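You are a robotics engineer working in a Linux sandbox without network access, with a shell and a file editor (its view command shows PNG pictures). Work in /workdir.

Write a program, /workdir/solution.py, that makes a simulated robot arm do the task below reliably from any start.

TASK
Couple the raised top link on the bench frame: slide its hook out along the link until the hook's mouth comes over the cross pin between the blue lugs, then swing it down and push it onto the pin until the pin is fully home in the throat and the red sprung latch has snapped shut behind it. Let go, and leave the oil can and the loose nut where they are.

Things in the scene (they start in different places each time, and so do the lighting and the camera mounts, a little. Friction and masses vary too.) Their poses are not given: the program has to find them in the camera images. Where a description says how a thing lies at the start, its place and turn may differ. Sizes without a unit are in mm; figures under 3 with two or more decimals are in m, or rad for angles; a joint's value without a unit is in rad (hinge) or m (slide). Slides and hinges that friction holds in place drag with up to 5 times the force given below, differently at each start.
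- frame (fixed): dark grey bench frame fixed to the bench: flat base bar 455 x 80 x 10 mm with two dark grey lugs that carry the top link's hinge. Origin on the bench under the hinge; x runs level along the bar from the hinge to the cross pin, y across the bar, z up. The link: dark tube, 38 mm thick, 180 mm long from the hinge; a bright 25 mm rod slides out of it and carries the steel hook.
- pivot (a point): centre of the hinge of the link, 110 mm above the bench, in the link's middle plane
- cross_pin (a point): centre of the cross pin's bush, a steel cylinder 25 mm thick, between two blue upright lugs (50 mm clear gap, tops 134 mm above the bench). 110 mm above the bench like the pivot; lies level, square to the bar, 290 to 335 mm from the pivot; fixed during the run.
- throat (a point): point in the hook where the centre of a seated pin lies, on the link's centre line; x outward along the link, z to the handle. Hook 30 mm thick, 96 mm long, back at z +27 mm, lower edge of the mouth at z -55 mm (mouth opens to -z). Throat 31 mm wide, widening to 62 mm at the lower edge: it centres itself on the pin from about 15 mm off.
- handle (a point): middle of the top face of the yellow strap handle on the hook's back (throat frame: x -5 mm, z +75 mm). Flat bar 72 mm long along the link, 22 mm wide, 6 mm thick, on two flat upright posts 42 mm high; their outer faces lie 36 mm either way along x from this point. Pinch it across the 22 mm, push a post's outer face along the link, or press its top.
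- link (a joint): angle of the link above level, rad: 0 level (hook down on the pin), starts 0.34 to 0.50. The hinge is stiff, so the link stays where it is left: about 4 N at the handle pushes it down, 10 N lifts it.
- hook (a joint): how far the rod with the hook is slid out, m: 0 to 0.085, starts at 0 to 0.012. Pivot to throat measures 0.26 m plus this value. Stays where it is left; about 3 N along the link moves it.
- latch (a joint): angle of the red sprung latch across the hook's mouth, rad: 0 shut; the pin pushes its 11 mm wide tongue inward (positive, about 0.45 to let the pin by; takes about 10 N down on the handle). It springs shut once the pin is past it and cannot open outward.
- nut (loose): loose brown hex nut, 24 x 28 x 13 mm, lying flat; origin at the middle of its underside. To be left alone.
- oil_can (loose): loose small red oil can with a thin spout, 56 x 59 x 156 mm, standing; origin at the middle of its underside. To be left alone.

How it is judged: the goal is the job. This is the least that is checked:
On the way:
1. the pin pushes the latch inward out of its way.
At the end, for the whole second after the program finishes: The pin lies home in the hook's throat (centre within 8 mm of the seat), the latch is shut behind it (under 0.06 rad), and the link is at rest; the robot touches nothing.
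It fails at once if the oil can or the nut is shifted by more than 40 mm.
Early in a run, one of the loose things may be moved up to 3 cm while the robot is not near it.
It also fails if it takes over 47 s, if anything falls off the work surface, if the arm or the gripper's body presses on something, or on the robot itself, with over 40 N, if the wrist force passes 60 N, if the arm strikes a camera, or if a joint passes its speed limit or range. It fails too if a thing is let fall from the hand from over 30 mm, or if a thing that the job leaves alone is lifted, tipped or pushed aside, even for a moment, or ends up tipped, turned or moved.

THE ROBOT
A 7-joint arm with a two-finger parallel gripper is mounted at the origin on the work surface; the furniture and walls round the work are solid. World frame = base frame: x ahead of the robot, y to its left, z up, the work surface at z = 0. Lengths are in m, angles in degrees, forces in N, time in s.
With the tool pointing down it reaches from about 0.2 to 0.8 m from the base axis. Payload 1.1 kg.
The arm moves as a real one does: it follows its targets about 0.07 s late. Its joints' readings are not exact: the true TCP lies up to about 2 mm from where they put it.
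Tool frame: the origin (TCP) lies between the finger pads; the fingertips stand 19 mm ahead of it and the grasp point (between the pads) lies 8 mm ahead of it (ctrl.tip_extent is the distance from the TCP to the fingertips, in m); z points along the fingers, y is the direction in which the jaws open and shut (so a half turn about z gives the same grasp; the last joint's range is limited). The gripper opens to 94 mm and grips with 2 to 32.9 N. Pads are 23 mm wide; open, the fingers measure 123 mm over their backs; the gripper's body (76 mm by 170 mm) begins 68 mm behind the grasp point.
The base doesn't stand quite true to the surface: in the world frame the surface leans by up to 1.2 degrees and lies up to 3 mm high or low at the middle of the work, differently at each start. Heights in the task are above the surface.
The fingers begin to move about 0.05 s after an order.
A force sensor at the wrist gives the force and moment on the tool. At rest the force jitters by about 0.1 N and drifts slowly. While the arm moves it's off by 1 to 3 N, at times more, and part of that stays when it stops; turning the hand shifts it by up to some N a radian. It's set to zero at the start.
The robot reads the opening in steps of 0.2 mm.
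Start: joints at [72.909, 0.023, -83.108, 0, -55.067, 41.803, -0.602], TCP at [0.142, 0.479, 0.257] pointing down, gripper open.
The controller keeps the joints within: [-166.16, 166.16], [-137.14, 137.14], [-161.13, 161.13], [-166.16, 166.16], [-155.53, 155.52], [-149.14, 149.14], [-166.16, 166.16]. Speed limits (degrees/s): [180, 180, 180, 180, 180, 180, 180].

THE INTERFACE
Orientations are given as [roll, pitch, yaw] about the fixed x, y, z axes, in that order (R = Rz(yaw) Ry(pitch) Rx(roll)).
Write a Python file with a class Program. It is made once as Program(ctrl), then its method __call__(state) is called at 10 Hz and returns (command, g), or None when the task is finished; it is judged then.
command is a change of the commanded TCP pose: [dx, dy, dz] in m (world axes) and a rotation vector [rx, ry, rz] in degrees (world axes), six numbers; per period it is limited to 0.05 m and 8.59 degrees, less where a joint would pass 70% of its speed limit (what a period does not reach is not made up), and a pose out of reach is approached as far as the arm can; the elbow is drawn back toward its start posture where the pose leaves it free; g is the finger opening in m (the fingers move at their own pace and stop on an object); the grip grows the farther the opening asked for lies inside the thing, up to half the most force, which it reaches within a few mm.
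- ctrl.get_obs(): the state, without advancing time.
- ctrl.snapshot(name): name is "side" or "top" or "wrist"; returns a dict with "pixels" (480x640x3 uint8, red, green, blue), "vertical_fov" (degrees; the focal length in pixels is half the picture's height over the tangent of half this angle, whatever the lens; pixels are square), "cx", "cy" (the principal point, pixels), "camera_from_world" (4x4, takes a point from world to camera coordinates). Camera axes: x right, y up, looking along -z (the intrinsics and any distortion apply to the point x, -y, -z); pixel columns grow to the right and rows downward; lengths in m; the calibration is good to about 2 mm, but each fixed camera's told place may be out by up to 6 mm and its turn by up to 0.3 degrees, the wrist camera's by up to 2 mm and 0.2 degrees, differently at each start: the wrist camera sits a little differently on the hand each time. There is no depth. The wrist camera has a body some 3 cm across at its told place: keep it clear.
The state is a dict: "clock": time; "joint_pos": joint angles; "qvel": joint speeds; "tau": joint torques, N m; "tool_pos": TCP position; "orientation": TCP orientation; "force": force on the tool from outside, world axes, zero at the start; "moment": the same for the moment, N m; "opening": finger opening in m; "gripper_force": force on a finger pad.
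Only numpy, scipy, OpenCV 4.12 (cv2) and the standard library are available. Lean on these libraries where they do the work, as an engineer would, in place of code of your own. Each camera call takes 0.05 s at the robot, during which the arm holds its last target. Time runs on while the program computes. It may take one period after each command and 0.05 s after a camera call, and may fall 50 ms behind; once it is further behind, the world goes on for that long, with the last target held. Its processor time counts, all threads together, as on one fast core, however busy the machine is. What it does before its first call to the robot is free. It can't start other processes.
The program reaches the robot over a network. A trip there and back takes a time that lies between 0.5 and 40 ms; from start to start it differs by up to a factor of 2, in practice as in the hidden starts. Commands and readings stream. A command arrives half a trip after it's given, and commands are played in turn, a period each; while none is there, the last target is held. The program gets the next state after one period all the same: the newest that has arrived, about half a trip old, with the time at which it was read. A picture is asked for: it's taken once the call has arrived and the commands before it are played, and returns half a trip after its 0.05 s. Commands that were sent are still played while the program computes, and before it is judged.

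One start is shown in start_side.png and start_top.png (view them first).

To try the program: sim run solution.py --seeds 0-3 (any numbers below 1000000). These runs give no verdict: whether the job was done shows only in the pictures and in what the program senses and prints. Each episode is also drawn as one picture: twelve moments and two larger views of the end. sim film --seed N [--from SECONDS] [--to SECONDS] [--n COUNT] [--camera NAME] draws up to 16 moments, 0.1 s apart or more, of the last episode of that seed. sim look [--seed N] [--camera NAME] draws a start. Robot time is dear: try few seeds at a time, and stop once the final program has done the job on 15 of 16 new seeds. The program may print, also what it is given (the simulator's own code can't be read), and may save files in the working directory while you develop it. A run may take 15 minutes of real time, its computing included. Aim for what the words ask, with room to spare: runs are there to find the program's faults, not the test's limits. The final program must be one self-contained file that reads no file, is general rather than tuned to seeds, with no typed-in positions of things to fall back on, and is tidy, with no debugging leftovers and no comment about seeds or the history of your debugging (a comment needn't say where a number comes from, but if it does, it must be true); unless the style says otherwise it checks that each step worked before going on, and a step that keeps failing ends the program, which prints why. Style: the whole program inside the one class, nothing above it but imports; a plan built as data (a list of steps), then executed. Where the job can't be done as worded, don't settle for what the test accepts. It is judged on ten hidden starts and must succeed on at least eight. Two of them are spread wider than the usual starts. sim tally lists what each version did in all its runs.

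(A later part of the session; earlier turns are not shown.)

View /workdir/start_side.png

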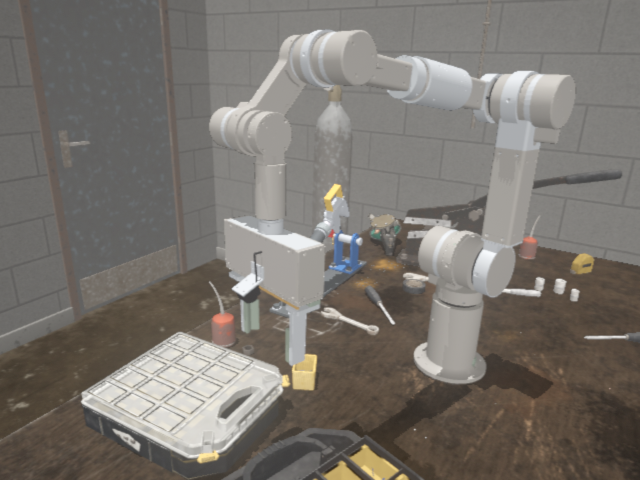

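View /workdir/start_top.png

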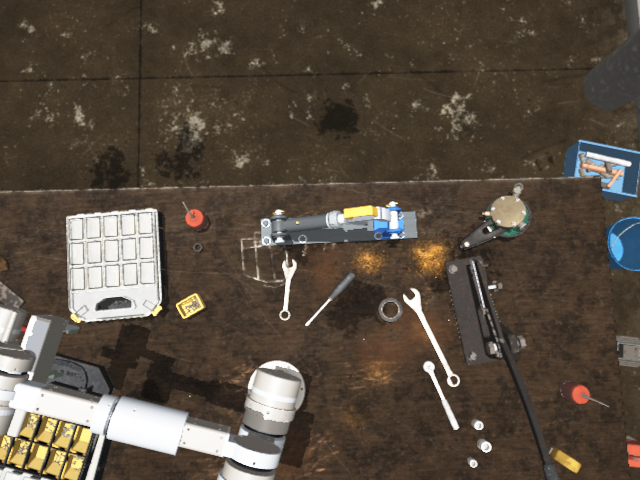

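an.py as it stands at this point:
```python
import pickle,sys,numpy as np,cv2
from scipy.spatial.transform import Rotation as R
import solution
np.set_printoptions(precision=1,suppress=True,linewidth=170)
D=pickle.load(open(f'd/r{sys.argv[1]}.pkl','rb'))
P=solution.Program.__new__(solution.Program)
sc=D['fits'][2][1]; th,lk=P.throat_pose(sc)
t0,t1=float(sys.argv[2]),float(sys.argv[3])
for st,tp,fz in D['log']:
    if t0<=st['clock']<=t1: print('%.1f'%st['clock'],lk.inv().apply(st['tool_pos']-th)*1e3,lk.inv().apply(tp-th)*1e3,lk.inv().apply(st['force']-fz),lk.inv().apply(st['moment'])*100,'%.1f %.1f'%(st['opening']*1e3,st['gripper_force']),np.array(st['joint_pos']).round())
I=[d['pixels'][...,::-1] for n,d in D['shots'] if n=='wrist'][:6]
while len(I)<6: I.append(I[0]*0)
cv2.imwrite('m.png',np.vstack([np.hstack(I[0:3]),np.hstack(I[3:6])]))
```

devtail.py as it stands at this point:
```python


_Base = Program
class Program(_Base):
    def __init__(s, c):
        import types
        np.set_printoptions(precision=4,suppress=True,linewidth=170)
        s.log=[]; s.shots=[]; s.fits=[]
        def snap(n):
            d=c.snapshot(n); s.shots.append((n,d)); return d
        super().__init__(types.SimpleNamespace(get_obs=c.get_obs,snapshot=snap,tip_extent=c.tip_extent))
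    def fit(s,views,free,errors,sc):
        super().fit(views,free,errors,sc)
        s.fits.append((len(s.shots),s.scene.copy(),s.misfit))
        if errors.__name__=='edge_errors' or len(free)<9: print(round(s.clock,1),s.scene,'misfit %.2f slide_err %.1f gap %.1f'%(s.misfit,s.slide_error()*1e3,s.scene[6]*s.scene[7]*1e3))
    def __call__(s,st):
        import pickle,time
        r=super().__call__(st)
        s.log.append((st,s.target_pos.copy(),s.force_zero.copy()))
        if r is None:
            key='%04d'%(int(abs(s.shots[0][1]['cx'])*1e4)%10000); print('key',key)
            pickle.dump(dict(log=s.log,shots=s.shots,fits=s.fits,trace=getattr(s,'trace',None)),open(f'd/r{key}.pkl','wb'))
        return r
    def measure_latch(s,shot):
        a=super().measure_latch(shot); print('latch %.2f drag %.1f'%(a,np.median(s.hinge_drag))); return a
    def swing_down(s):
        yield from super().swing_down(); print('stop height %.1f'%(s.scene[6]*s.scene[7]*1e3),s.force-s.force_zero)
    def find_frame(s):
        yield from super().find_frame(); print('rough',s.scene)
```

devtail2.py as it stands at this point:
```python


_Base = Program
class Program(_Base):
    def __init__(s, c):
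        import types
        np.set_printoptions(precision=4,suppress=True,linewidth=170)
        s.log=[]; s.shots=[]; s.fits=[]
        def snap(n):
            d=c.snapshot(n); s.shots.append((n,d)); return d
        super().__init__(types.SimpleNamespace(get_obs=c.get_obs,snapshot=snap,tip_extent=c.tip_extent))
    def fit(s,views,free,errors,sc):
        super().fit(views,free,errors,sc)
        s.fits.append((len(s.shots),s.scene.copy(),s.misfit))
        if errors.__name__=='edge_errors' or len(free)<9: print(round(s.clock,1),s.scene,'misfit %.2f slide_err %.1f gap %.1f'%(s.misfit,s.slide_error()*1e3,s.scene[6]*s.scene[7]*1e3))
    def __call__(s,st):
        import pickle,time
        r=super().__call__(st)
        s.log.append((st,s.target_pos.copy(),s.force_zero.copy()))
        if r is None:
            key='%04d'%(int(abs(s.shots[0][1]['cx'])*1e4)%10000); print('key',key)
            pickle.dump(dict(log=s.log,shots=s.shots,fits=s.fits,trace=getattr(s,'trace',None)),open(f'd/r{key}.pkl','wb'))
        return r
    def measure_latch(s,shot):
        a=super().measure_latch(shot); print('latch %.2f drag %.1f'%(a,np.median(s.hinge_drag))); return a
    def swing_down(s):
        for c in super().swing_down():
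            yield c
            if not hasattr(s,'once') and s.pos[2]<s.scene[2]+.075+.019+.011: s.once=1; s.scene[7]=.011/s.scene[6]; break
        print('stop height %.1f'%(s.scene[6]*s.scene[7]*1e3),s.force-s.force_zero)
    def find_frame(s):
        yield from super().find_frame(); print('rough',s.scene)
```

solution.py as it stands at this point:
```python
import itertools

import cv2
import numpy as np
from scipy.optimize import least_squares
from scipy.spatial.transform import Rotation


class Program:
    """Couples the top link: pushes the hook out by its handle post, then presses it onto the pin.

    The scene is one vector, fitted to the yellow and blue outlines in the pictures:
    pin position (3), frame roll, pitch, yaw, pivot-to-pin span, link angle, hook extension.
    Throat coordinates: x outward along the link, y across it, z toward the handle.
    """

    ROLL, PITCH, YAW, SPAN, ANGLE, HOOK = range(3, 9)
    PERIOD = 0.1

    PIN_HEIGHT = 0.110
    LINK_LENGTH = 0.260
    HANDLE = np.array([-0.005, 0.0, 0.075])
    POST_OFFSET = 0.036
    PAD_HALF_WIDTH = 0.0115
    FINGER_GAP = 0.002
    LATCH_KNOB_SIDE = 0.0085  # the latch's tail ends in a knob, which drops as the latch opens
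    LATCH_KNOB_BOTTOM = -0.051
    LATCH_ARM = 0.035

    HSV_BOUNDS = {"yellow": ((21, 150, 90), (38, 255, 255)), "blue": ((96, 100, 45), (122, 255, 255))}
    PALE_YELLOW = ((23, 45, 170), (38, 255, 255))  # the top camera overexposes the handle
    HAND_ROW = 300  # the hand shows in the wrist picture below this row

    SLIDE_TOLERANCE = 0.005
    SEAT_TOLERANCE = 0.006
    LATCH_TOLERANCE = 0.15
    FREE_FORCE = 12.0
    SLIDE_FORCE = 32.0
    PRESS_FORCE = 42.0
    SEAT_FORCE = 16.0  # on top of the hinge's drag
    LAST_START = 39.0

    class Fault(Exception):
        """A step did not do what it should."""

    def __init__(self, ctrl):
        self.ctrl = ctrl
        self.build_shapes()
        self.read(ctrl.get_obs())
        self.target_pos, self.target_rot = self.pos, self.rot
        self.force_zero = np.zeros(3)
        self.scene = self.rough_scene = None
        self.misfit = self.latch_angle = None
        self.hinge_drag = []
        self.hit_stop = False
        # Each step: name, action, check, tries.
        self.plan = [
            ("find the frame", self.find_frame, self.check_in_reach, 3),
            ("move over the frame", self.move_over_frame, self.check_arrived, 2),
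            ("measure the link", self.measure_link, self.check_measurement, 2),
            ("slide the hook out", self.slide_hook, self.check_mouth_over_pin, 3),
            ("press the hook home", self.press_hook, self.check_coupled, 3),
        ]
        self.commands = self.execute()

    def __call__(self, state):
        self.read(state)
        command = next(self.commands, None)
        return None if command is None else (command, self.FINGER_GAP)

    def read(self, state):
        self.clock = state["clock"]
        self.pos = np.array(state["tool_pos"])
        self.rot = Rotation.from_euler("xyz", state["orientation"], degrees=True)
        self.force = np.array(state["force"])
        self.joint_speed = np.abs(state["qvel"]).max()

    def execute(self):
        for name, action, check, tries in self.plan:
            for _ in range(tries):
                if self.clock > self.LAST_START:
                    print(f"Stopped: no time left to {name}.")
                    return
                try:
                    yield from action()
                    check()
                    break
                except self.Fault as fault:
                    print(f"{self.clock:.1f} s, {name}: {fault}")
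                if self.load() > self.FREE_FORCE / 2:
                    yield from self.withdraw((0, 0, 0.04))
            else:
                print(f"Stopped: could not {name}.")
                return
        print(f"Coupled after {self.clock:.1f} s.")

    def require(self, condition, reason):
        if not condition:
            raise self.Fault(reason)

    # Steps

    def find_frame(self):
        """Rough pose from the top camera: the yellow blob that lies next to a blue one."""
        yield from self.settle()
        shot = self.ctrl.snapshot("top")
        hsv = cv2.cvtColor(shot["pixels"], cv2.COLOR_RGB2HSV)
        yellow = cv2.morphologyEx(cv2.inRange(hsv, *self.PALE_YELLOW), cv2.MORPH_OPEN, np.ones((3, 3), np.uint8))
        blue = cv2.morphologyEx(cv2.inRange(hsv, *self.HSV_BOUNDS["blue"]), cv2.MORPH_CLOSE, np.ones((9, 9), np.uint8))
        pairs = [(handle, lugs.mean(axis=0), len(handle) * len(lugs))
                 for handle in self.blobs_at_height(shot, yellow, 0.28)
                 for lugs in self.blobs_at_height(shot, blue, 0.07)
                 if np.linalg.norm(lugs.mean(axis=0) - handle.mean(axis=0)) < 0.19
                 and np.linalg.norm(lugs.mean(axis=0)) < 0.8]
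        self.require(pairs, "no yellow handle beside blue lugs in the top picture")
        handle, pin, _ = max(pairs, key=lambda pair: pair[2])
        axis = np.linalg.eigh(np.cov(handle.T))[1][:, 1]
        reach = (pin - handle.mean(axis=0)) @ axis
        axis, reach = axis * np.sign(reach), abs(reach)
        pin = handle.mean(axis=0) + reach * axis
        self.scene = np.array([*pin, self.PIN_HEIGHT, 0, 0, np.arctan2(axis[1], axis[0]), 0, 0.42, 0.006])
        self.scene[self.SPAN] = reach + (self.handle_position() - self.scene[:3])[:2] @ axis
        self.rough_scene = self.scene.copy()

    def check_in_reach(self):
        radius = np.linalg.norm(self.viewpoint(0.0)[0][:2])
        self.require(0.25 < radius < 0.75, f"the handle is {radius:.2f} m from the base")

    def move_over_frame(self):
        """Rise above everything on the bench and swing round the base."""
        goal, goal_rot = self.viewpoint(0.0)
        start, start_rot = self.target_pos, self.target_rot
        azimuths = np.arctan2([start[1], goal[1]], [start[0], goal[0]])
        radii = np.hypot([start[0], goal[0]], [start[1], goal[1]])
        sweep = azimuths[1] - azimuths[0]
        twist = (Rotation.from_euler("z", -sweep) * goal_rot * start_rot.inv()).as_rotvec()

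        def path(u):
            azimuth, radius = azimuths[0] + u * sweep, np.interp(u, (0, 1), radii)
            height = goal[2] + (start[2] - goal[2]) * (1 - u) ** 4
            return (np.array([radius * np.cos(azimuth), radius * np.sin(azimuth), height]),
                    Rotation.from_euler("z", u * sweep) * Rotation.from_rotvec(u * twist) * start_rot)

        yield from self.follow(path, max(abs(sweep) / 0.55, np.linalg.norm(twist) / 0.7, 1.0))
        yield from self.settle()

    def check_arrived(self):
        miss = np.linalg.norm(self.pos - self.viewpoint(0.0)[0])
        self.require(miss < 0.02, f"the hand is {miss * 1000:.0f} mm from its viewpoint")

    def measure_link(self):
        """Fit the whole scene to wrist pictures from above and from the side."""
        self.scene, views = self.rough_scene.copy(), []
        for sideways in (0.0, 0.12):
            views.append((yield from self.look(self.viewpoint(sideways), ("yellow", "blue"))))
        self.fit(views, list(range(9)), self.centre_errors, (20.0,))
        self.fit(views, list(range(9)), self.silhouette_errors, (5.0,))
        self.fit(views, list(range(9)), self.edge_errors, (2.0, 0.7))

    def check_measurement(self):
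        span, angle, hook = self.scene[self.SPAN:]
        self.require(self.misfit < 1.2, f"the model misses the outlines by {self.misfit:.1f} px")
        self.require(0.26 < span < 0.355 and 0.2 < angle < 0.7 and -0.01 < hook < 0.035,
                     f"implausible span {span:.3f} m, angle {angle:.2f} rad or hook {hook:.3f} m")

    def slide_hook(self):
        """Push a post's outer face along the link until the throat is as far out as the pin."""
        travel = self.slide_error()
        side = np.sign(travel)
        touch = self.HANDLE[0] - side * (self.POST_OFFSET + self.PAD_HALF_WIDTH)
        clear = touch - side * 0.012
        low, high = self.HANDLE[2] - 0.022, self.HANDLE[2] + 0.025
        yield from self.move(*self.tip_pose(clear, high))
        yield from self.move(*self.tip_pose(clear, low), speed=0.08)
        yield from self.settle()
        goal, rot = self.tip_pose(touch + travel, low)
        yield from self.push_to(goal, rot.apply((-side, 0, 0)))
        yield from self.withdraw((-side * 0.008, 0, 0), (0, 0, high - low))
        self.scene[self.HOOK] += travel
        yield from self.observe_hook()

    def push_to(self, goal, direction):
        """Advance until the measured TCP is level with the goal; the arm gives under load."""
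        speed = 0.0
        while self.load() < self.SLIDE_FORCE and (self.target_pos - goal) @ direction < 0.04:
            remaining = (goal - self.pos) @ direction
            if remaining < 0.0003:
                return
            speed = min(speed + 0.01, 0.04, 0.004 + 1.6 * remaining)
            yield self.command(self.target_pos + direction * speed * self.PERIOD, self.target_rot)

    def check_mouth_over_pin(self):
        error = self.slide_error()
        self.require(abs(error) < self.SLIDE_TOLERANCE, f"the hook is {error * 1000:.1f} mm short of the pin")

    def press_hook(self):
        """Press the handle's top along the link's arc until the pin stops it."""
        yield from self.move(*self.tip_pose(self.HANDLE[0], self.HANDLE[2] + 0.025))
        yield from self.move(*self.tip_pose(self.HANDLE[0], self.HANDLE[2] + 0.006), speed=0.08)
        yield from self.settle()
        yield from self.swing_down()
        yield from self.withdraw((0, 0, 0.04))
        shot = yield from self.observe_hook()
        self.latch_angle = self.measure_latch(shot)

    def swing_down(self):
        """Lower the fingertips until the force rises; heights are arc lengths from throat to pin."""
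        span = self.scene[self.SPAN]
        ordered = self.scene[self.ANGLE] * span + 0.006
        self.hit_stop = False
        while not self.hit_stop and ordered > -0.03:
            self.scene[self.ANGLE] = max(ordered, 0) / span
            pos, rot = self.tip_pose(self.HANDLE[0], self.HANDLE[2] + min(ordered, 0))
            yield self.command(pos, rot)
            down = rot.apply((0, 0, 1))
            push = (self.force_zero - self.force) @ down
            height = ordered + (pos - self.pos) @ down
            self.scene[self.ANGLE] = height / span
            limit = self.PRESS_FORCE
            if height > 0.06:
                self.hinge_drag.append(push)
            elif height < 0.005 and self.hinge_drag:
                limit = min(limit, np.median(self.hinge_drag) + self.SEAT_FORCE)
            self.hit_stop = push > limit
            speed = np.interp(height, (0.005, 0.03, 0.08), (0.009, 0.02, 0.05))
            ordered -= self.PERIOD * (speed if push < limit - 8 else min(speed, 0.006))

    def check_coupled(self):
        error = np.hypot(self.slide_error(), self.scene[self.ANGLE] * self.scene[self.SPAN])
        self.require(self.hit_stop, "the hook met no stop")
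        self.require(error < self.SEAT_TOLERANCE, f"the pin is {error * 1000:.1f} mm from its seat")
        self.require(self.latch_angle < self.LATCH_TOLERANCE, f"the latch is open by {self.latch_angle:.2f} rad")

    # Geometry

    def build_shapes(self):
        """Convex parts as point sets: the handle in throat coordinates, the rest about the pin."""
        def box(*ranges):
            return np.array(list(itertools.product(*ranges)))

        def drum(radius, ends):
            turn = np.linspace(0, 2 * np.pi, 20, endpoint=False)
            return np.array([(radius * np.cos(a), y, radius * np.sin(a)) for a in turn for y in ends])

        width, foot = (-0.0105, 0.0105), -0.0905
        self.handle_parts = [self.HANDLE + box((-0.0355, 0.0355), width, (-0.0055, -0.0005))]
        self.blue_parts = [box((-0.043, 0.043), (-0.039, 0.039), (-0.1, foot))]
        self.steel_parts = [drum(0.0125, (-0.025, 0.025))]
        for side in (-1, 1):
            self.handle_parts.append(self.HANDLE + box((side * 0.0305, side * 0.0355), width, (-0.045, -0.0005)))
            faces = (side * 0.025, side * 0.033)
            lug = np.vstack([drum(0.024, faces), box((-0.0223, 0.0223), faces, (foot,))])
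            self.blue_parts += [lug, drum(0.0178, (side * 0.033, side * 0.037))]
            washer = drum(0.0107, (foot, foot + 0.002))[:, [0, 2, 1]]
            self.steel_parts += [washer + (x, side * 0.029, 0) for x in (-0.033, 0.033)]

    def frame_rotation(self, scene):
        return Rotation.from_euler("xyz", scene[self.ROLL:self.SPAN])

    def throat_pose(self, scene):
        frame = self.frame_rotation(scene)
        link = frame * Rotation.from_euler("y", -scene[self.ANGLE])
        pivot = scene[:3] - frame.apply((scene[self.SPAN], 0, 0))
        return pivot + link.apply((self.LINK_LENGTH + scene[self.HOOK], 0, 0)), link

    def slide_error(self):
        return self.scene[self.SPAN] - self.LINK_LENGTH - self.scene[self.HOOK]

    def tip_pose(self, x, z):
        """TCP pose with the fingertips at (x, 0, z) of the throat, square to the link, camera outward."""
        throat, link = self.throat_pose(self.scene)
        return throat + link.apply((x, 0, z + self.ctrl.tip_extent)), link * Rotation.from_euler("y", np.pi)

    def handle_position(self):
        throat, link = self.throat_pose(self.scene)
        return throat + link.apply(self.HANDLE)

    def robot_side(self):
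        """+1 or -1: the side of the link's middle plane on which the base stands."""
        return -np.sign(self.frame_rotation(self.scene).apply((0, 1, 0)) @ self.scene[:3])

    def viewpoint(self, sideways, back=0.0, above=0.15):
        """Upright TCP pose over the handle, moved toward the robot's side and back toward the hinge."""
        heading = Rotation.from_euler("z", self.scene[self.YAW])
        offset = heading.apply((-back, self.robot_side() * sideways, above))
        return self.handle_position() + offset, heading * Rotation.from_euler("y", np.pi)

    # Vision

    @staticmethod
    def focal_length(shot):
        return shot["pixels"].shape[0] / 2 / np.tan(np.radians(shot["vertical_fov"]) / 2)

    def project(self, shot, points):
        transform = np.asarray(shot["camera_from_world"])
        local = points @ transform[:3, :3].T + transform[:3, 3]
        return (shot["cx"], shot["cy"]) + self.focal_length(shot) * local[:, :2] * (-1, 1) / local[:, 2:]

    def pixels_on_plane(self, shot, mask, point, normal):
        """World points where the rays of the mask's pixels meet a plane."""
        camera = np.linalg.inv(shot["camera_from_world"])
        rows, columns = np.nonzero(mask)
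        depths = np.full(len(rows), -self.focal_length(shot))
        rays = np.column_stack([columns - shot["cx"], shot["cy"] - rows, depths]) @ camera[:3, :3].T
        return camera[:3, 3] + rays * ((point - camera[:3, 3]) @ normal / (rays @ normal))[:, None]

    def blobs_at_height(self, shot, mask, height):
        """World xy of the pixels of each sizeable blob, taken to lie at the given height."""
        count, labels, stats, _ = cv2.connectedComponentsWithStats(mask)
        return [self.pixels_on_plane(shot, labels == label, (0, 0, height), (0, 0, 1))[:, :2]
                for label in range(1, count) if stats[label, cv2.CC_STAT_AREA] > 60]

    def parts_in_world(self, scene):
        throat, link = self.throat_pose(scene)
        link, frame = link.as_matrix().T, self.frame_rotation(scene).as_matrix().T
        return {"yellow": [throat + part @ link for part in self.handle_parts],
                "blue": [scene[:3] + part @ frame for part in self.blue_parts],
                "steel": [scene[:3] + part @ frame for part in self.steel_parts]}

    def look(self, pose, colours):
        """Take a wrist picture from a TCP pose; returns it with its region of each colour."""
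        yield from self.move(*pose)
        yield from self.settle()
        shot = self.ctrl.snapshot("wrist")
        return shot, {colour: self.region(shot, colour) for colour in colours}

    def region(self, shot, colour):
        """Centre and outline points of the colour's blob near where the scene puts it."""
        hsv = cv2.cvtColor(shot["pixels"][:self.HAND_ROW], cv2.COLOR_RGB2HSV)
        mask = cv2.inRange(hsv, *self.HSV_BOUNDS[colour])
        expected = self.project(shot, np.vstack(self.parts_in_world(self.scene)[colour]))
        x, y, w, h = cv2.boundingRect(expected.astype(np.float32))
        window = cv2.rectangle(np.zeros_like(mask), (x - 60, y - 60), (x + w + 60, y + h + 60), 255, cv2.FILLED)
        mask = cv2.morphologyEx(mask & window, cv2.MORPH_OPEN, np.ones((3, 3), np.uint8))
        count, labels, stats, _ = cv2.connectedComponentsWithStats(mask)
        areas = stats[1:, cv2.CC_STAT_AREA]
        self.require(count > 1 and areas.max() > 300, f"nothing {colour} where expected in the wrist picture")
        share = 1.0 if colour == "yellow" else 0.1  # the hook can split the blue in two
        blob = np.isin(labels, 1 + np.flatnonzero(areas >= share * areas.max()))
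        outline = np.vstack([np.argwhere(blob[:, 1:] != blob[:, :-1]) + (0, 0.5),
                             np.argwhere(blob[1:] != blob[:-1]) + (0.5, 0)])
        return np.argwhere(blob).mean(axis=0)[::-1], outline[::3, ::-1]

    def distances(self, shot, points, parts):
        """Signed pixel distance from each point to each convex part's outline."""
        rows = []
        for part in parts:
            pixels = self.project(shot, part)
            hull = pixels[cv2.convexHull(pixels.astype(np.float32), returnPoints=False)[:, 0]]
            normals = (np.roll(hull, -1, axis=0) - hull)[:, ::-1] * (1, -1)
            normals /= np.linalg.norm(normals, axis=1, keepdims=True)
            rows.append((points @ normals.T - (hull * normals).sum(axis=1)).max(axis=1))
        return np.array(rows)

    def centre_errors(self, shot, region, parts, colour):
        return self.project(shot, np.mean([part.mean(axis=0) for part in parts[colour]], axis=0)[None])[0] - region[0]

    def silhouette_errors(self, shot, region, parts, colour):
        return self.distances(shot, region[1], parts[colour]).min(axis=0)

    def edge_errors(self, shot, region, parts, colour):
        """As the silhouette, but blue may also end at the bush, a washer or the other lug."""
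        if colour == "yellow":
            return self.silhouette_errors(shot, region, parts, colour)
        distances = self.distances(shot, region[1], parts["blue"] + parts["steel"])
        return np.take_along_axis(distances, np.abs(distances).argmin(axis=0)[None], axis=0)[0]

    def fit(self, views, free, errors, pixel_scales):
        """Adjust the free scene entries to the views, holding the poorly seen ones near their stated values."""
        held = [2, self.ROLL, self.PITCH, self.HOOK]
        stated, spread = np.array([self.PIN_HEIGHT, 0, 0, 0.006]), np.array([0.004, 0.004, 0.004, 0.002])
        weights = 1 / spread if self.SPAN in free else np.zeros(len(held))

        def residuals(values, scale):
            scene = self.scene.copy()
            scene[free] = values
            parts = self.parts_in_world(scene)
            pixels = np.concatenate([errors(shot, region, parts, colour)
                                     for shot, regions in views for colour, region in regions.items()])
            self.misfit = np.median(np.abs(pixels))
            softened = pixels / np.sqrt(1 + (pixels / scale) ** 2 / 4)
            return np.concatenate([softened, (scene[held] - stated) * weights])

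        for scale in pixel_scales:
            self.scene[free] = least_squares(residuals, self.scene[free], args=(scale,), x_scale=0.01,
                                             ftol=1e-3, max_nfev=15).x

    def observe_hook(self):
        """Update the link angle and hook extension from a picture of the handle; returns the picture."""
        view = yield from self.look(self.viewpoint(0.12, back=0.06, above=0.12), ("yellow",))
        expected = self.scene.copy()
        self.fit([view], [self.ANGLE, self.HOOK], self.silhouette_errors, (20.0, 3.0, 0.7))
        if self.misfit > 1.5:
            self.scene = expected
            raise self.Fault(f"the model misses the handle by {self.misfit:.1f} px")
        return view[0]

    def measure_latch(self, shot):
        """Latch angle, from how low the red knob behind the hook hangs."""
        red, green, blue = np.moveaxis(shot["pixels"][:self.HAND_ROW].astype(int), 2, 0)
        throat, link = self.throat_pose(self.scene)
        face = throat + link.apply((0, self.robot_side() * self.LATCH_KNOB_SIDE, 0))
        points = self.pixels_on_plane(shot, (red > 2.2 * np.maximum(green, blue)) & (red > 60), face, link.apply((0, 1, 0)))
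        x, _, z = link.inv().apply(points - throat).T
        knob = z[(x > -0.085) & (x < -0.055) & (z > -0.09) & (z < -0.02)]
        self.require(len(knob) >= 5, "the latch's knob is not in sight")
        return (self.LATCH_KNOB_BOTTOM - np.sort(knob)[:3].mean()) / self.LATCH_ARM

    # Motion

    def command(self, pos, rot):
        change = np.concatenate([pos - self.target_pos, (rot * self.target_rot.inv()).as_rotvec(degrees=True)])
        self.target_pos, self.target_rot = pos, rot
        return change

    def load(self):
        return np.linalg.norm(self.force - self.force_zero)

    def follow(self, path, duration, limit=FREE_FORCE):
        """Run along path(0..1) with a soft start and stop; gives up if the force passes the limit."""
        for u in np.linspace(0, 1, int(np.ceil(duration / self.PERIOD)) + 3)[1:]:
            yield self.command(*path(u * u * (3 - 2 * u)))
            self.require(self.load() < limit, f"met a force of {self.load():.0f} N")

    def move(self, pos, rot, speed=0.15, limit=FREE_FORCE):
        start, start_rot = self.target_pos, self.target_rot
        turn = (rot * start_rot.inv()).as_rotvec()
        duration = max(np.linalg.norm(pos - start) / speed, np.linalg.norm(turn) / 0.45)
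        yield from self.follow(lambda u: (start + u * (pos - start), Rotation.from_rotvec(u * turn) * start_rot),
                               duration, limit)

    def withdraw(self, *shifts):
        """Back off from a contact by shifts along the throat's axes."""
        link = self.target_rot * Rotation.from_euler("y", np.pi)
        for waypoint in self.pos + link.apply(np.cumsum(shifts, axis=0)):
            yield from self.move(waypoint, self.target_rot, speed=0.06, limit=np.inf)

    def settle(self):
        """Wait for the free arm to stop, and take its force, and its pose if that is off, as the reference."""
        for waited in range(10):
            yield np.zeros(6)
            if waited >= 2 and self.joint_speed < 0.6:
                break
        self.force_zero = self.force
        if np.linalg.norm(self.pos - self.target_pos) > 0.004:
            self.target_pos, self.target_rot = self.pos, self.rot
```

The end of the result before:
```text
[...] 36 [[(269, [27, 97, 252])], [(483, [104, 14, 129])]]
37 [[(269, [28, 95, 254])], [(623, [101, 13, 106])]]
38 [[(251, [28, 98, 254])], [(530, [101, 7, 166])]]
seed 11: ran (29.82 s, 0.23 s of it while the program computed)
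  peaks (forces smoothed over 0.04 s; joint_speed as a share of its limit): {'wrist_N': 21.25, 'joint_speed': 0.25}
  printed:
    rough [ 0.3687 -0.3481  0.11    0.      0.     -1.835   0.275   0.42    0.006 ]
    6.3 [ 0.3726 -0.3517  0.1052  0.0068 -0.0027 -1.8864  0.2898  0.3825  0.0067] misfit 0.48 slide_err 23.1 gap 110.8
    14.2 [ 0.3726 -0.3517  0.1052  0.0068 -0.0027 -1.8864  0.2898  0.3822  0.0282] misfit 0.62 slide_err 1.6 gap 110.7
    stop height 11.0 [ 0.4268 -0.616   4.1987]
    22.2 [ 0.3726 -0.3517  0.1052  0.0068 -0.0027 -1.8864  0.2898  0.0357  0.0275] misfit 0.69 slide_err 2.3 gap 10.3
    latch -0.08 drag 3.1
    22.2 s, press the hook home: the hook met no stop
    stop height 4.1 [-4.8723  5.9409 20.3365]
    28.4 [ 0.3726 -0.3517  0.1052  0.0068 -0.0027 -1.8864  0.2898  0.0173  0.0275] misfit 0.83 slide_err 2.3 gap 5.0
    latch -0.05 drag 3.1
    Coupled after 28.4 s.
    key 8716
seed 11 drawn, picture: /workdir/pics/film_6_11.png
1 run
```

```bash
cd /workdir; sed -i "s/s.shots\[0\]\[1\]\['cx'\])\*1e4/s.shots[0][1]['camera_from_world'][0,3])*1e7/" devtail.py devtail2.py; mv d/r8716.pkl d/r0011.pkl; cat > ov.py <<'E'
import pickle,sys,numpy as np,cv2,solution,tail
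P=tail.P
D=pickle.load(open(f'd/r{sys.argv[1]}.pkl','rb'))
I=[];J=[]
for k,(n,sh) in enumerate(D['shots']):
    if n!='wrist': continue
    sc=[f[1] for f in D['fits'] if f[0]==max(k+1,3)][-1]; P.scene=sc
    im=cv2.resize(sh['pixels'][...,::-1],None,fx=2,fy=2); pa=P.parts_in_world(sc)
    for p in pa['yellow']+pa['blue']+pa['steel']: cv2.polylines(im,[cv2.convexHull((P.project(sh,p)*2+.5).round().astype(np.int32))],True,(0,255,0))
    c=int(P.project(sh,np.array([sc[:3],P.handle_position()])).mean(0)[0]*2); c=np.clip(c,200,1080)
    I.append(im[:620,c-200:c+200]); J.append(cv2.resize(tail.rect(sh,sc,-.0085),(400,320)))
cv2.imwrite('m.png',np.vstack([np.hstack(I),np.hstack(J)]))
E
python3 ov.py 0011
```

View /workdir/m.png

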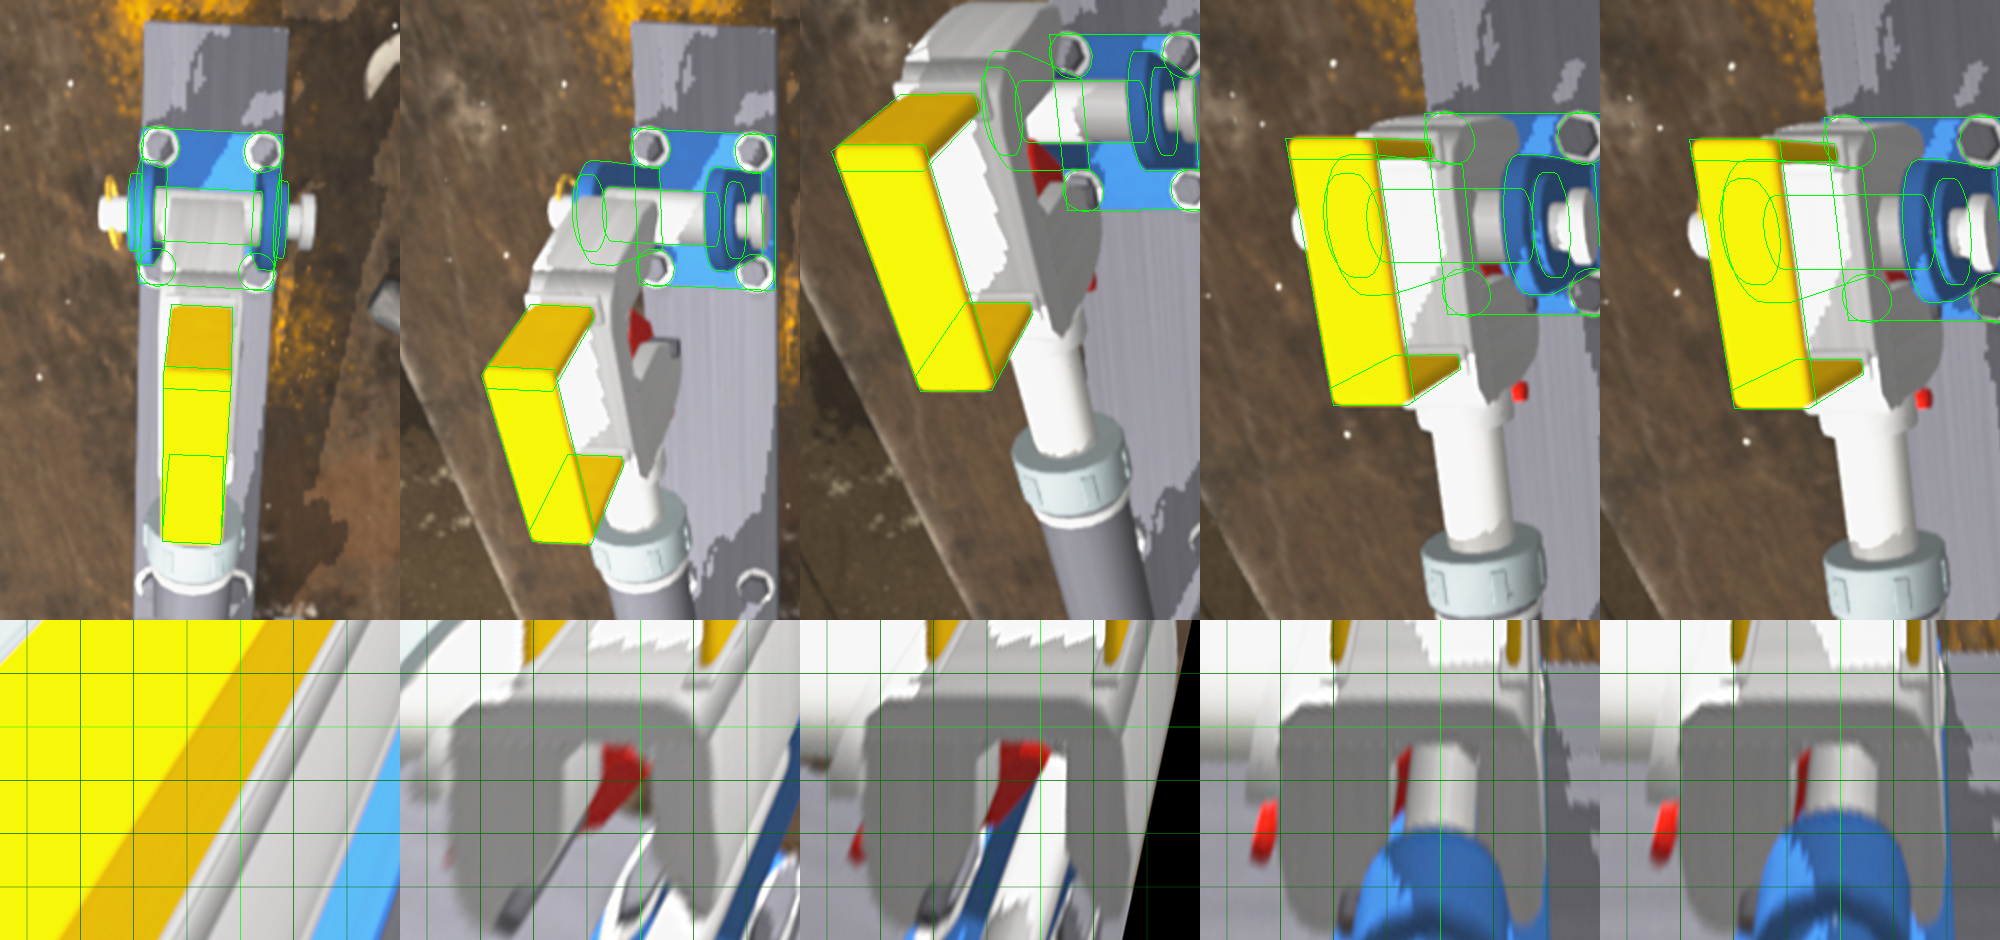

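```bash
cd /workdir; sed -i 's/+.011: s.once=1; s.scene\[7\]=.011/+.02: s.once=1; s.scene[7]=.017/' devtail2.py; cat solution.py devtail2.py > dev2.py; cat solution.py devtail.py > dev.py; sim run dev2.py --seeds 14; sim run dev.py --seeds 17,25,36
```

```text
seed 14: ran (32.1 s, 0.23 s of it while the program computed)
  peaks (forces smoothed over 0.04 s; joint_speed as a share of its limit): {'wrist_N': 22.4, 'joint_speed': 0.24}
  printed:
    rough [ 0.3729 -0.3744  0.11    0.      0.     -1.9544  0.3119  0.42    0.006 ]
    6.3 [ 0.3685 -0.3827  0.1101  0.0119 -0.0035 -2.0075  0.3182  0.4654  0.0063] misfit 0.52 slide_err 51.9 gap 148.1
    15.2 [ 0.3685 -0.3827  0.1101  0.0119 -0.0035 -2.0075  0.3182  0.4584  0.0573] misfit 0.37 slide_err 0.9 gap 145.9
    stop height 17.0 [-2.1276 -1.2231  3.9163]
    23.5 [ 0.3685 -0.3827  0.1101  0.0119 -0.0035 -2.0075  0.3182  0.0578  0.0563] misfit 0.55 slide_err 1.9 gap 18.4
    latch 0.40 drag 2.1
    23.5 s, press the hook home: the hook met no stop
    stop height 2.1 [-5.222   5.6142 21.1539]
    30.7 [ 0.3685 -0.3827  0.1101  0.0119 -0.0035 -2.0075  0.3182  0.0099  0.0562] misfit 0.66 slide_err 2.0 gap 3.1
    latch -0.04 drag 2.1
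    Coupled after 30.7 s.
    key 7600
seed 14 drawn, picture: /workdir/pics/film_7_14.png
1 run
seed 17: ran (26.58 s, 0.25 s of it while the program computed)
  peaks (forces smoothed over 0.04 s; joint_speed as a share of its limit): {'wrist_N': 22.64, 'joint_speed': 0.24}
  printed:
    rough [ 0.466  -0.367   0.11    0.      0.     -1.6319  0.2834  0.42    0.006 ]
    6.2 [ 0.464  -0.3818  0.1066  0.0005  0.0119 -1.7111  0.2959  0.4532  0.0079] misfit 0.46 slide_err 28.0 gap 134.1
    14.3 [ 0.464  -0.3818  0.1066  0.0005  0.0119 -1.7111  0.2959  0.4488  0.0372] misfit 0.37 slide_err -1.3 gap 132.8
    stop height 1.4 [-8.8742  7.3899 18.9061]
    25.2 [ 0.464  -0.3818  0.1066  0.0005  0.0119 -1.7111  0.2959  0.0133  0.0353] misfit 0.77 slide_err 0.6 gap 3.9
    latch -0.03 drag 2.7
    Coupled after 25.2 s.
    key 6651
seed 25: ran (26.59 s, 0.27 s of it while the program computed)
  peaks (forces smoothed over 0.04 s; joint_speed as a share of its limit): {'wrist_N': 21.36, 'joint_speed': 0.25}
  printed:
    rough [ 0.4439 -0.3637  0.11    0.      0.     -1.4402  0.2852  0.42    0.006 ]
    6.2 [ 0.4433 -0.3777  0.1095 -0.0151 -0.0046 -1.496   0.2935  0.4707  0.0053] misfit 0.45 slide_err 28.1 gap 138.1
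    14.4 [ 0.4433 -0.3777  0.1095 -0.0151 -0.0046 -1.496   0.2935  0.4667  0.0321] misfit 0.43 slide_err 1.3 gap 137.0
    stop height 2.7 [-6.7944  6.9117 18.9796]
    25.2 [ 0.4433 -0.3777  0.1095 -0.0151 -0.0046 -1.496   0.2935  0.0107  0.0316] misfit 0.83 slide_err 1.9 gap 3.1
    latch -0.01 drag 2.7
    Coupled after 25.2 s.
    key 7590
seed 36: ran (27.06 s, 0.44 s of it while the program computed)
  peaks (forces smoothed over 0.04 s; joint_speed as a share of its limit): {'wrist_N': 20.91, 'joint_speed': 0.24}
  printed:
    rough [ 0.4933 -0.2091  0.11    0.      0.     -1.4183  0.3195  0.42    0.006 ]
    5.6 [ 0.4894 -0.2144  0.1085 -0.012  -0.0056 -1.4596  0.3233  0.485   0.0067] misfit 0.48 slide_err 56.6 gap 156.8
    14.7 [ 0.4894 -0.2144  0.1085 -0.012  -0.0056 -1.4596  0.3233  0.4849  0.0636] misfit 0.51 slide_err -0.3 gap 156.7
    stop height 3.3 [-8.1085  4.5305 18.8179]
    25.7 [ 0.4894 -0.2144  0.1085 -0.012  -0.0056 -1.4596  0.3233  0.0103  0.0621] misfit 0.83 slide_err 1.1 gap 3.3
    latch -0.17 drag 2.2
    Coupled after 25.7 s.
    key 5672
seed 17 drawn, picture: /workdir/pics/film_10_17.png
seed 25 drawn, picture: /workdir/pics/film_10_25.png
seed 36 drawn, picture: /workdir/pics/film_10_36.png
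3 run
```

```bash
cd /workdir; cat > ba.py <<'E'
import pickle,sys,numpy as np,cv2,solution
from scipy.optimize import least_squares
np.set_printoptions(precision=1,suppress=True,linewidth=170)
P=solution.Program.__new__(solution.Program); P.build_shapes()
for key in sys.argv[1:]:
    D=pickle.load(open(f'd/r{key}.pkl','rb'))
    V=[];S=[]
    for k,(n,sh) in enumerate(D['shots']):
        if n!='wrist': continue
        P.scene=[f[1] for f in D['fits'] if f[0]==max(k+1,3)][-1]; S.append(P.scene)
        V.append((sh,{c:P.region(sh,c) for c in('yellow','blue')}))
    def run(idx,sig,bias=True):
        n=len(idx)
        def res(x):
            r=[]
            for j,i in enumerate(idx):
                sc=x[:9].copy()
                if i>1: sc[7:9]=x[9+5*j+3:9+5*j+5]
                sc[:3]+=x[9+5*j:9+5*j+3]; pa=P.parts_in_world(sc)
                for b,(c,reg) in enumerate(V[i][1].items()):
                    e=P.edge_errors(V[i][0],reg,pa,c)-(x[-1] if c=='yellow' else 0); r.append(e/np.sqrt(1+(e/.7)**2/4))
                r.append(x[9+5*j:9+5*j+3]/sig)
            res.m=np.median(abs(np.concatenate(r)))
            r.append([(x[8]-.006)/.002,x[3]/.004,x[4]/.004,x[-1]*(0 if bias else 1e3)])
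            return np.concatenate(r)
        x0=np.r_[S[0],np.concatenate([[0,0,0,*S[i][7:9]] for i in idx]),0]
        x=least_squares(res,x0,x_scale=.01,max_nfev=40).x
        print(key,idx,'pin',x[:3]*1e3,'rpy',np.degrees(x[3:6]),'span %.1f hook %.1f'%(x[6]*1e3,x[8]*1e3),'gap %.1f slide %.1f'%(x[-3]*x[6]*1e3,(x[6]-.26-x[-2])*1e3),'bias %.2f m %.2f'%(x[-1],res.m),x[9:-1].reshape(-1,5)[:,:3].ravel()*1e3)
    run([0,1,2,len(V)-1],.0005); run([0,1,2,len(V)-1],.0005,False)
E
python3 ba.py 0011 7600 6651 7590 5672; python3 ov.py 5672
```

View /workdir/m.png

```text
0011 [0, 1, 2, 4] pin [ 372.5 -351.7  106.9] rpy [   0.4   -0.1 -108. ] span 290.4 hook 7.8 gap 3.0 slide 2.6 bias -0.69 m 0.39 [ 0.2  0.2  0.2 -0.6 -0.1 -0.1 -0.1  0.   0.   0.5 -0.2 -0.1]
0011 [0, 1, 2, 4] pin [ 373.  -351.9  104.7] rpy [   0.3   -0.2 -108. ] span 292.4 hook 8.4 gap 3.3 slide 2.7 bias -0.00 m 0.47 [-0.5  0.5 -0.  -0.2 -0.1 -0.1 -0.  -0.2  0.1  0.7 -0.2 -0.1]
7600 [0, 1, 2, 4] pin [ 368.4 -382.9  109.9] rpy [   0.7   -0.1 -115.1] span 318.5 hook 6.2 gap 3.3 slide 2.4 bias -0.31 m 0.40 [ 0.2  0.5  0.2 -0.1 -0.1  0.1 -0.2 -0.3 -0.1  0.2 -0.  -0.1]
7600 [0, 1, 2, 4] pin [ 368.7 -383.1  108.6] rpy [   0.6   -0.1 -115. ] span 320.4 hook 7.2 gap 3.6 slide 2.3 bias -0.00 m 0.43 [-0.2  0.6  0.2  0.1 -0.3  0.1 -0.1 -0.4 -0.1  0.3  0.  -0.1]
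6651 [0, 1, 2, 3] pin [ 463.9 -382.   106.9] rpy [  0.    0.8 -98. ] span 297.3 hook 9.0 gap 2.9 slide 0.9 bias -0.40 m 0.39 [ 0.1  0.5  0.2 -0.3 -0.2  0.1 -0.4 -0.2 -0.2  0.6 -0.1 -0.1]
6651 [0, 1, 2, 3] pin [ 464.2 -382.   105.6] rpy [ -0.1   0.8 -97.9] span 298.6 hook 9.5 gap 3.0 slide 1.0 bias -0.00 m 0.41 [-0.3  0.5  0.1 -0.1 -0.2  0.1 -0.3 -0.3 -0.2  0.7 -0.   0. ]
7590 [0, 1, 2, 3] pin [ 442.9 -377.7  111.1] rpy [ -0.8  -0.3 -85.8] span 291.2 hook 4.4 gap 2.4 slide 2.0 bias -0.50 m 0.39 [ 0.4  0.2  0.1 -0.4 -0.1  0.  -0.2 -0.1 -0.   0.2 -0.  -0.1]
7590 [0, 1, 2, 3] pin [ 443.3 -377.7  109.3] rpy [ -1.   -0.3 -85.6] span 294.1 hook 5.6 gap 2.7 slide 1.9 bias -0.00 m 0.46 [-0.2  0.1  0.   0.1 -0.1  0.  -0.1 -0.1 -0.   0.2  0.1 -0. ]
5672 [0, 1, 2, 3] pin [ 489.4 -214.5  108.5] rpy [ -0.7  -0.3 -83.6] span 322.7 hook 6.7 gap 3.1 slide 1.1 bias -0.54 m 0.41 [-0.   0.3 -0.  -0.2 -0.2  0.3 -0.  -0.4 -0.3  0.3  0.3  0. ]
5672 [0, 1, 2, 3] pin [ 490.  -214.5  106.4] rpy [ -0.9  -0.3 -83.4] span 325.1 hook 7.3 gap 3.3 slide 1.0 bias -0.00 m 0.47 [-0.7  0.1 -0.   0.3 -0.1  0.3  0.2 -0.4 -0.3  0.3  0.4  0.1]
```

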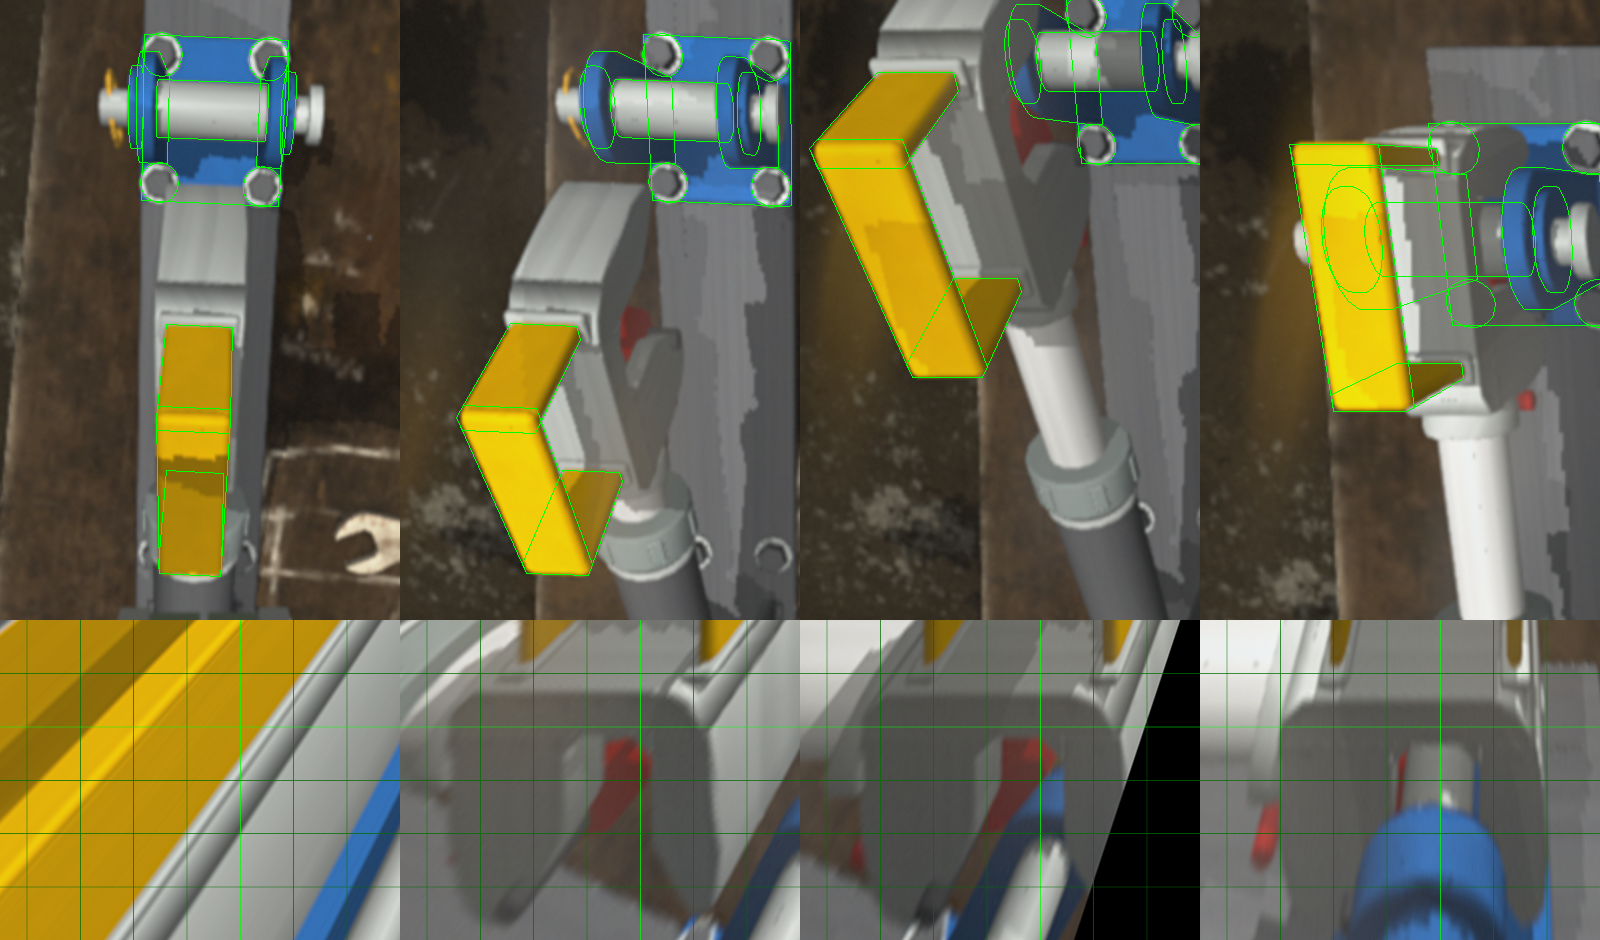

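```bash
cd /workdir; python3 - <<'E'
s=open('solution.py').read()
def rep(a,b):
    global s
    assert s.count(a)==1,a
    s=s.replace(a,b)
def cut(a,b,new):
    global s
    i=s.index(a); j=s.index(b); s=s[:i]+new+s[j:]
rep('''{"yellow": ((21, 150, 90), (38, 255, 255)), "blue": ((96, 100, 45), (122, 255, 255))}''','''{"yellow": ((21, 110, 70), (38, 255, 255)), "blue": ((96, 80, 35), (122, 255, 255))}''')
cut('        red, green, blue = np','        throat, link = self.throat_pose(self.scene)\n        face','''        hue, saturation, value = cv2.split(cv2.cvtColor(shot["pixels"][:self.HAND_ROW], cv2.COLOR_RGB2HSV))
        red = ((hue < 5) | (hue > 172)) & (saturation > 90) & (value > 50)
''')
rep("(red > 2.2 * np.maximum(green, blue)) & (red > 60)","red")
rep("PRESS_FORCE = 42.0","PRESS_FORCE = 48.0")
rep("SEAT_TOLERANCE = 0.006","SEAT_TOLERANCE = 0.007")
rep("self.hinge_drag = []","self.hinge_drag = [0.0]")
cut('            limit = self.PRESS_FORCE\n','    def check_coupled','''            if height > 0.06:
                self.hinge_drag.append(push)
            extra = push - np.median(self.hinge_drag)
            self.hit_stop = push > self.PRESS_FORCE or (height < 0.008 and extra > self.SEAT_FORCE)
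            speed = np.interp(height, (0.008, 0.03, 0.08), (0.009, 0.02, 0.05))
            ordered -= self.PERIOD * (speed if extra < self.SEAT_FORCE / 2 else 0.007)

''')
open('solution.py','w').write(s)
E
cat > off.py <<'E'
import pickle,sys,numpy as np,cv2,solution
P=solution.Program.__new__(solution.Program); P.build_shapes()
rng=np.random.default_rng(0)
def run(g):
    try:
        while True: next(g)
    except StopIteration as e: return e.value
for key in sys.argv[1:]:
    D=pickle.load(open(f'd/r{key}.pkl','rb')); W=[d for n,d in D['shots'] if n=='wrist']
    for name,gain,add,pert in(('as is',1,0,0),('haze',.75,30,0),('dim',.6,0,0),('bright',1.35,10,0),('init',1,0,1),('init',1,0,1)):
        Q=[dict(d,pixels=np.clip(d['pixels'].astype(float)*gain+add,0,255).astype(np.uint8)) for d in W]
        it=iter(Q)
        def look(pose,cols):
            sh=next(it); return sh,{c:P.region(sh,c) for c in cols}
            yield
        P.look=look
        sc=D['fits'][2][1].copy(); sc[2:5]=.11,0,0; sc[7:]=.42,.006
        sc+=pert*rng.choice([-1,1],9)*[.015,.02,0,0,0,.14,.02,0,0]
        P.rough_scene=sc
        try:
            run(P.measure_link()); o='z %.1f slide %.1f m %.2f |'%(P.scene[2]*1e3,P.slide_error()*1e3,P.misfit)
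            for k in range(2,len(W)):
                P.scene[7:]=[f[1] for f in D['fits'] if f[0]==k+2][-1][7:]+[.01,.003]
                sh=run(P.observe_hook()); o+=' slide %.1f gap %.1f m %.2f'%(P.slide_error()*1e3,P.scene[6]*P.scene[7]*1e3,P.misfit)
                if P.scene[7]<.1: o+=' latch %.2f'%P.measure_latch(sh)
                o+=' |'
        except P.Fault as e: o+=str(e)
        print(key,'%-7s'%name,o)
E
python3 off.py 0011 7600 6651 7590 5672
```

```text
0011 as is   z 106.2 slide 22.9 m 0.50 | slide 1.4 gap 109.8 m 0.56 | slide 2.1 gap 9.5 m 0.68 latch -0.01 | slide 2.1 gap 4.4 m 0.78 latch -0.03 |
0011 haze    z 105.4 slide 22.9 m 0.48 | slide 1.5 gap 110.5 m 0.51 | slide 2.2 gap 10.1 m 0.70 latch -0.05 | slide 2.2 gap 4.9 m 0.81 latch -0.01 |
0011 dim     z 105.6 slide 22.5 m 0.46 | slide 1.1 gap 110.4 m 0.54 | slide 2.0 gap 10.0 m 0.66 latch 0.01 | slide 2.0 gap 4.8 m 0.80 latch -0.02 |
0011 bright  z 106.6 slide 24.2 m 0.47 | slide 2.6 gap 109.7 m 0.64 | slide 2.8 gap 9.2 m 0.74 latch -0.04 | slide 2.7 gap 4.2 m 0.69 latch -0.06 |
0011 init    z 106.2 slide 22.9 m 0.50 | slide 1.4 gap 109.8 m 0.56 | slide 2.1 gap 9.5 m 0.68 latch -0.01 | slide 2.1 gap 4.4 m 0.78 latch -0.03 |
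0011 init    z 106.2 slide 22.9 m 0.50 | slide 1.4 gap 109.8 m 0.56 | slide 2.1 gap 9.5 m 0.68 latch -0.01 | slide 2.1 gap 4.4 m 0.78 latch -0.03 |
7600 as is   z 110.5 slide 52.0 m 0.45 | slide 1.0 gap 145.5 m 0.43 | slide 2.0 gap 18.1 m 0.56 latch 0.50 | slide 2.0 gap 2.8 m 0.77 latch 0.01 |
7600 haze    z 110.1 slide 52.2 m 0.52 | slide 1.1 gap 146.0 m 0.40 | slide 2.1 gap 18.4 m 0.55 latch 0.48 | slide 2.2 gap 3.1 m 0.69 latch -0.01 |
7600 dim     z 110.5 slide 52.1 m 0.42 | slide 1.1 gap 145.5 m 0.43 | slide 2.0 gap 18.1 m 0.56 latch 0.50 | slide 2.0 gap 2.9 m 0.66 latch 0.00 |
7600 bright  z 110.4 slide 52.9 m 0.50 | slide 1.9 gap 145.7 m 0.37 | slide 2.5 gap 17.7 m 0.49 latch 0.50 | slide 2.6 gap 2.5 m 0.45 latch 0.01 |
7600 init    z 110.5 slide 52.0 m 0.45 | slide 1.0 gap 145.5 m 0.43 | slide 2.0 gap 18.1 m 0.56 latch 0.50 | slide 2.0 gap 2.8 m 0.77 latch 0.01 |
7600 init    z 110.5 slide 52.0 m 0.45 | slide 1.0 gap 145.5 m 0.43 | slide 2.0 gap 18.1 m 0.56 latch 0.50 | slide 2.0 gap 2.8 m 0.77 latch 0.01 |
6651 as is   z 107.1 slide 28.0 m 0.43 | slide -1.1 gap 132.4 m 0.30 | slide 0.5 gap 3.5 m 0.87 latch -0.04 |
6651 haze    z 106.7 slide 27.7 m 0.47 | slide -1.4 gap 132.7 m 0.39 | slide 0.4 gap 3.9 m 0.83 latch -0.05 |
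6651 dim     z 106.8 slide 27.8 m 0.50 | slide -1.4 gap 132.0 m 1.17 | slide -0.1 gap 3.7 m 0.81 latch -0.01 |
6651 bright  z 106.6 slide 27.6 m 0.45 | slide -1.3 gap 133.1 m 0.40 | slide 0.4 gap 4.1 m 0.83 latch -0.03 |
6651 init    z 106.9 slide 27.8 m 0.43 | slide -1.3 gap 132.5 m 0.31 | slide 0.5 gap 3.7 m 0.86 latch -0.03 |
6651 init    z 107.1 slide 28.0 m 0.43 | slide -1.1 gap 132.4 m 0.30 | slide 0.5 gap 3.5 m 0.87 latch -0.04 |
7590 as is   z 110.1 slide 28.3 m 0.40 | slide 1.4 gap 136.3 m 0.40 | slide 1.9 gap 2.6 m 0.75 latch 0.01 |
7590 haze    z 108.5 slide 27.8 m 0.40 | slide 1.0 gap 137.9 m 0.43 | slide 1.8 gap 4.2 m 0.77 latch 0.01 |
7590 dim     z 110.2 slide 28.4 m 0.39 | slide 1.7 gap 136.1 m 0.52 | slide 1.9 gap 2.6 m 0.72 latch 0.02 |
7590 bright  z 110.0 slide 28.1 m 0.42 | slide 1.3 gap 136.6 m 0.39 | slide 1.9 gap 2.7 m 0.77 latch 0.02 |
7590 init    z 110.1 slide 28.3 m 0.40 | slide 1.4 gap 136.3 m 0.40 | slide 1.9 gap 2.6 m 0.75 latch 0.01 |
7590 init    z 110.1 slide 28.3 m 0.40 | slide 1.4 gap 136.3 m 0.40 | slide 1.9 gap 2.6 m 0.75 latch 0.01 |
5672 as is   z 109.3 slide 56.7 m 0.42 | slide -0.2 gap 156.1 m 0.47 | slide 1.0 gap 2.5 m 0.80 latch -0.01 |
5672 haze    z 108.4 slide 56.2 m 0.45 | slide -0.5 gap 156.8 m 0.44 | slide 1.0 gap 3.5 m 0.74 latch -0.09 |
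5672 dim     z 108.8 slide 56.8 m 0.42 | slide -0.0 gap 156.1 m 0.34 | slide 0.6 gap 3.3 m 0.99 latch -0.00 |
5672 bright  z 108.8 slide 56.6 m 0.39 | slide -0.4 gap 156.5 m 0.35 | slide 0.9 gap 3.2 m 0.80 latch -0.05 |
5672 init    z 109.3 slide 56.7 m 0.42 | slide -0.2 gap 156.1 m 0.47 | slide 1.0 gap 2.5 m 0.80 latch -0.01 |
5672 init    z 109.3 slide 56.7 m 0.42 | slide -0.2 gap 156.1 m 0.47 | slide 1.0 gap 2.5 m 0.80 latch -0.01 |
```

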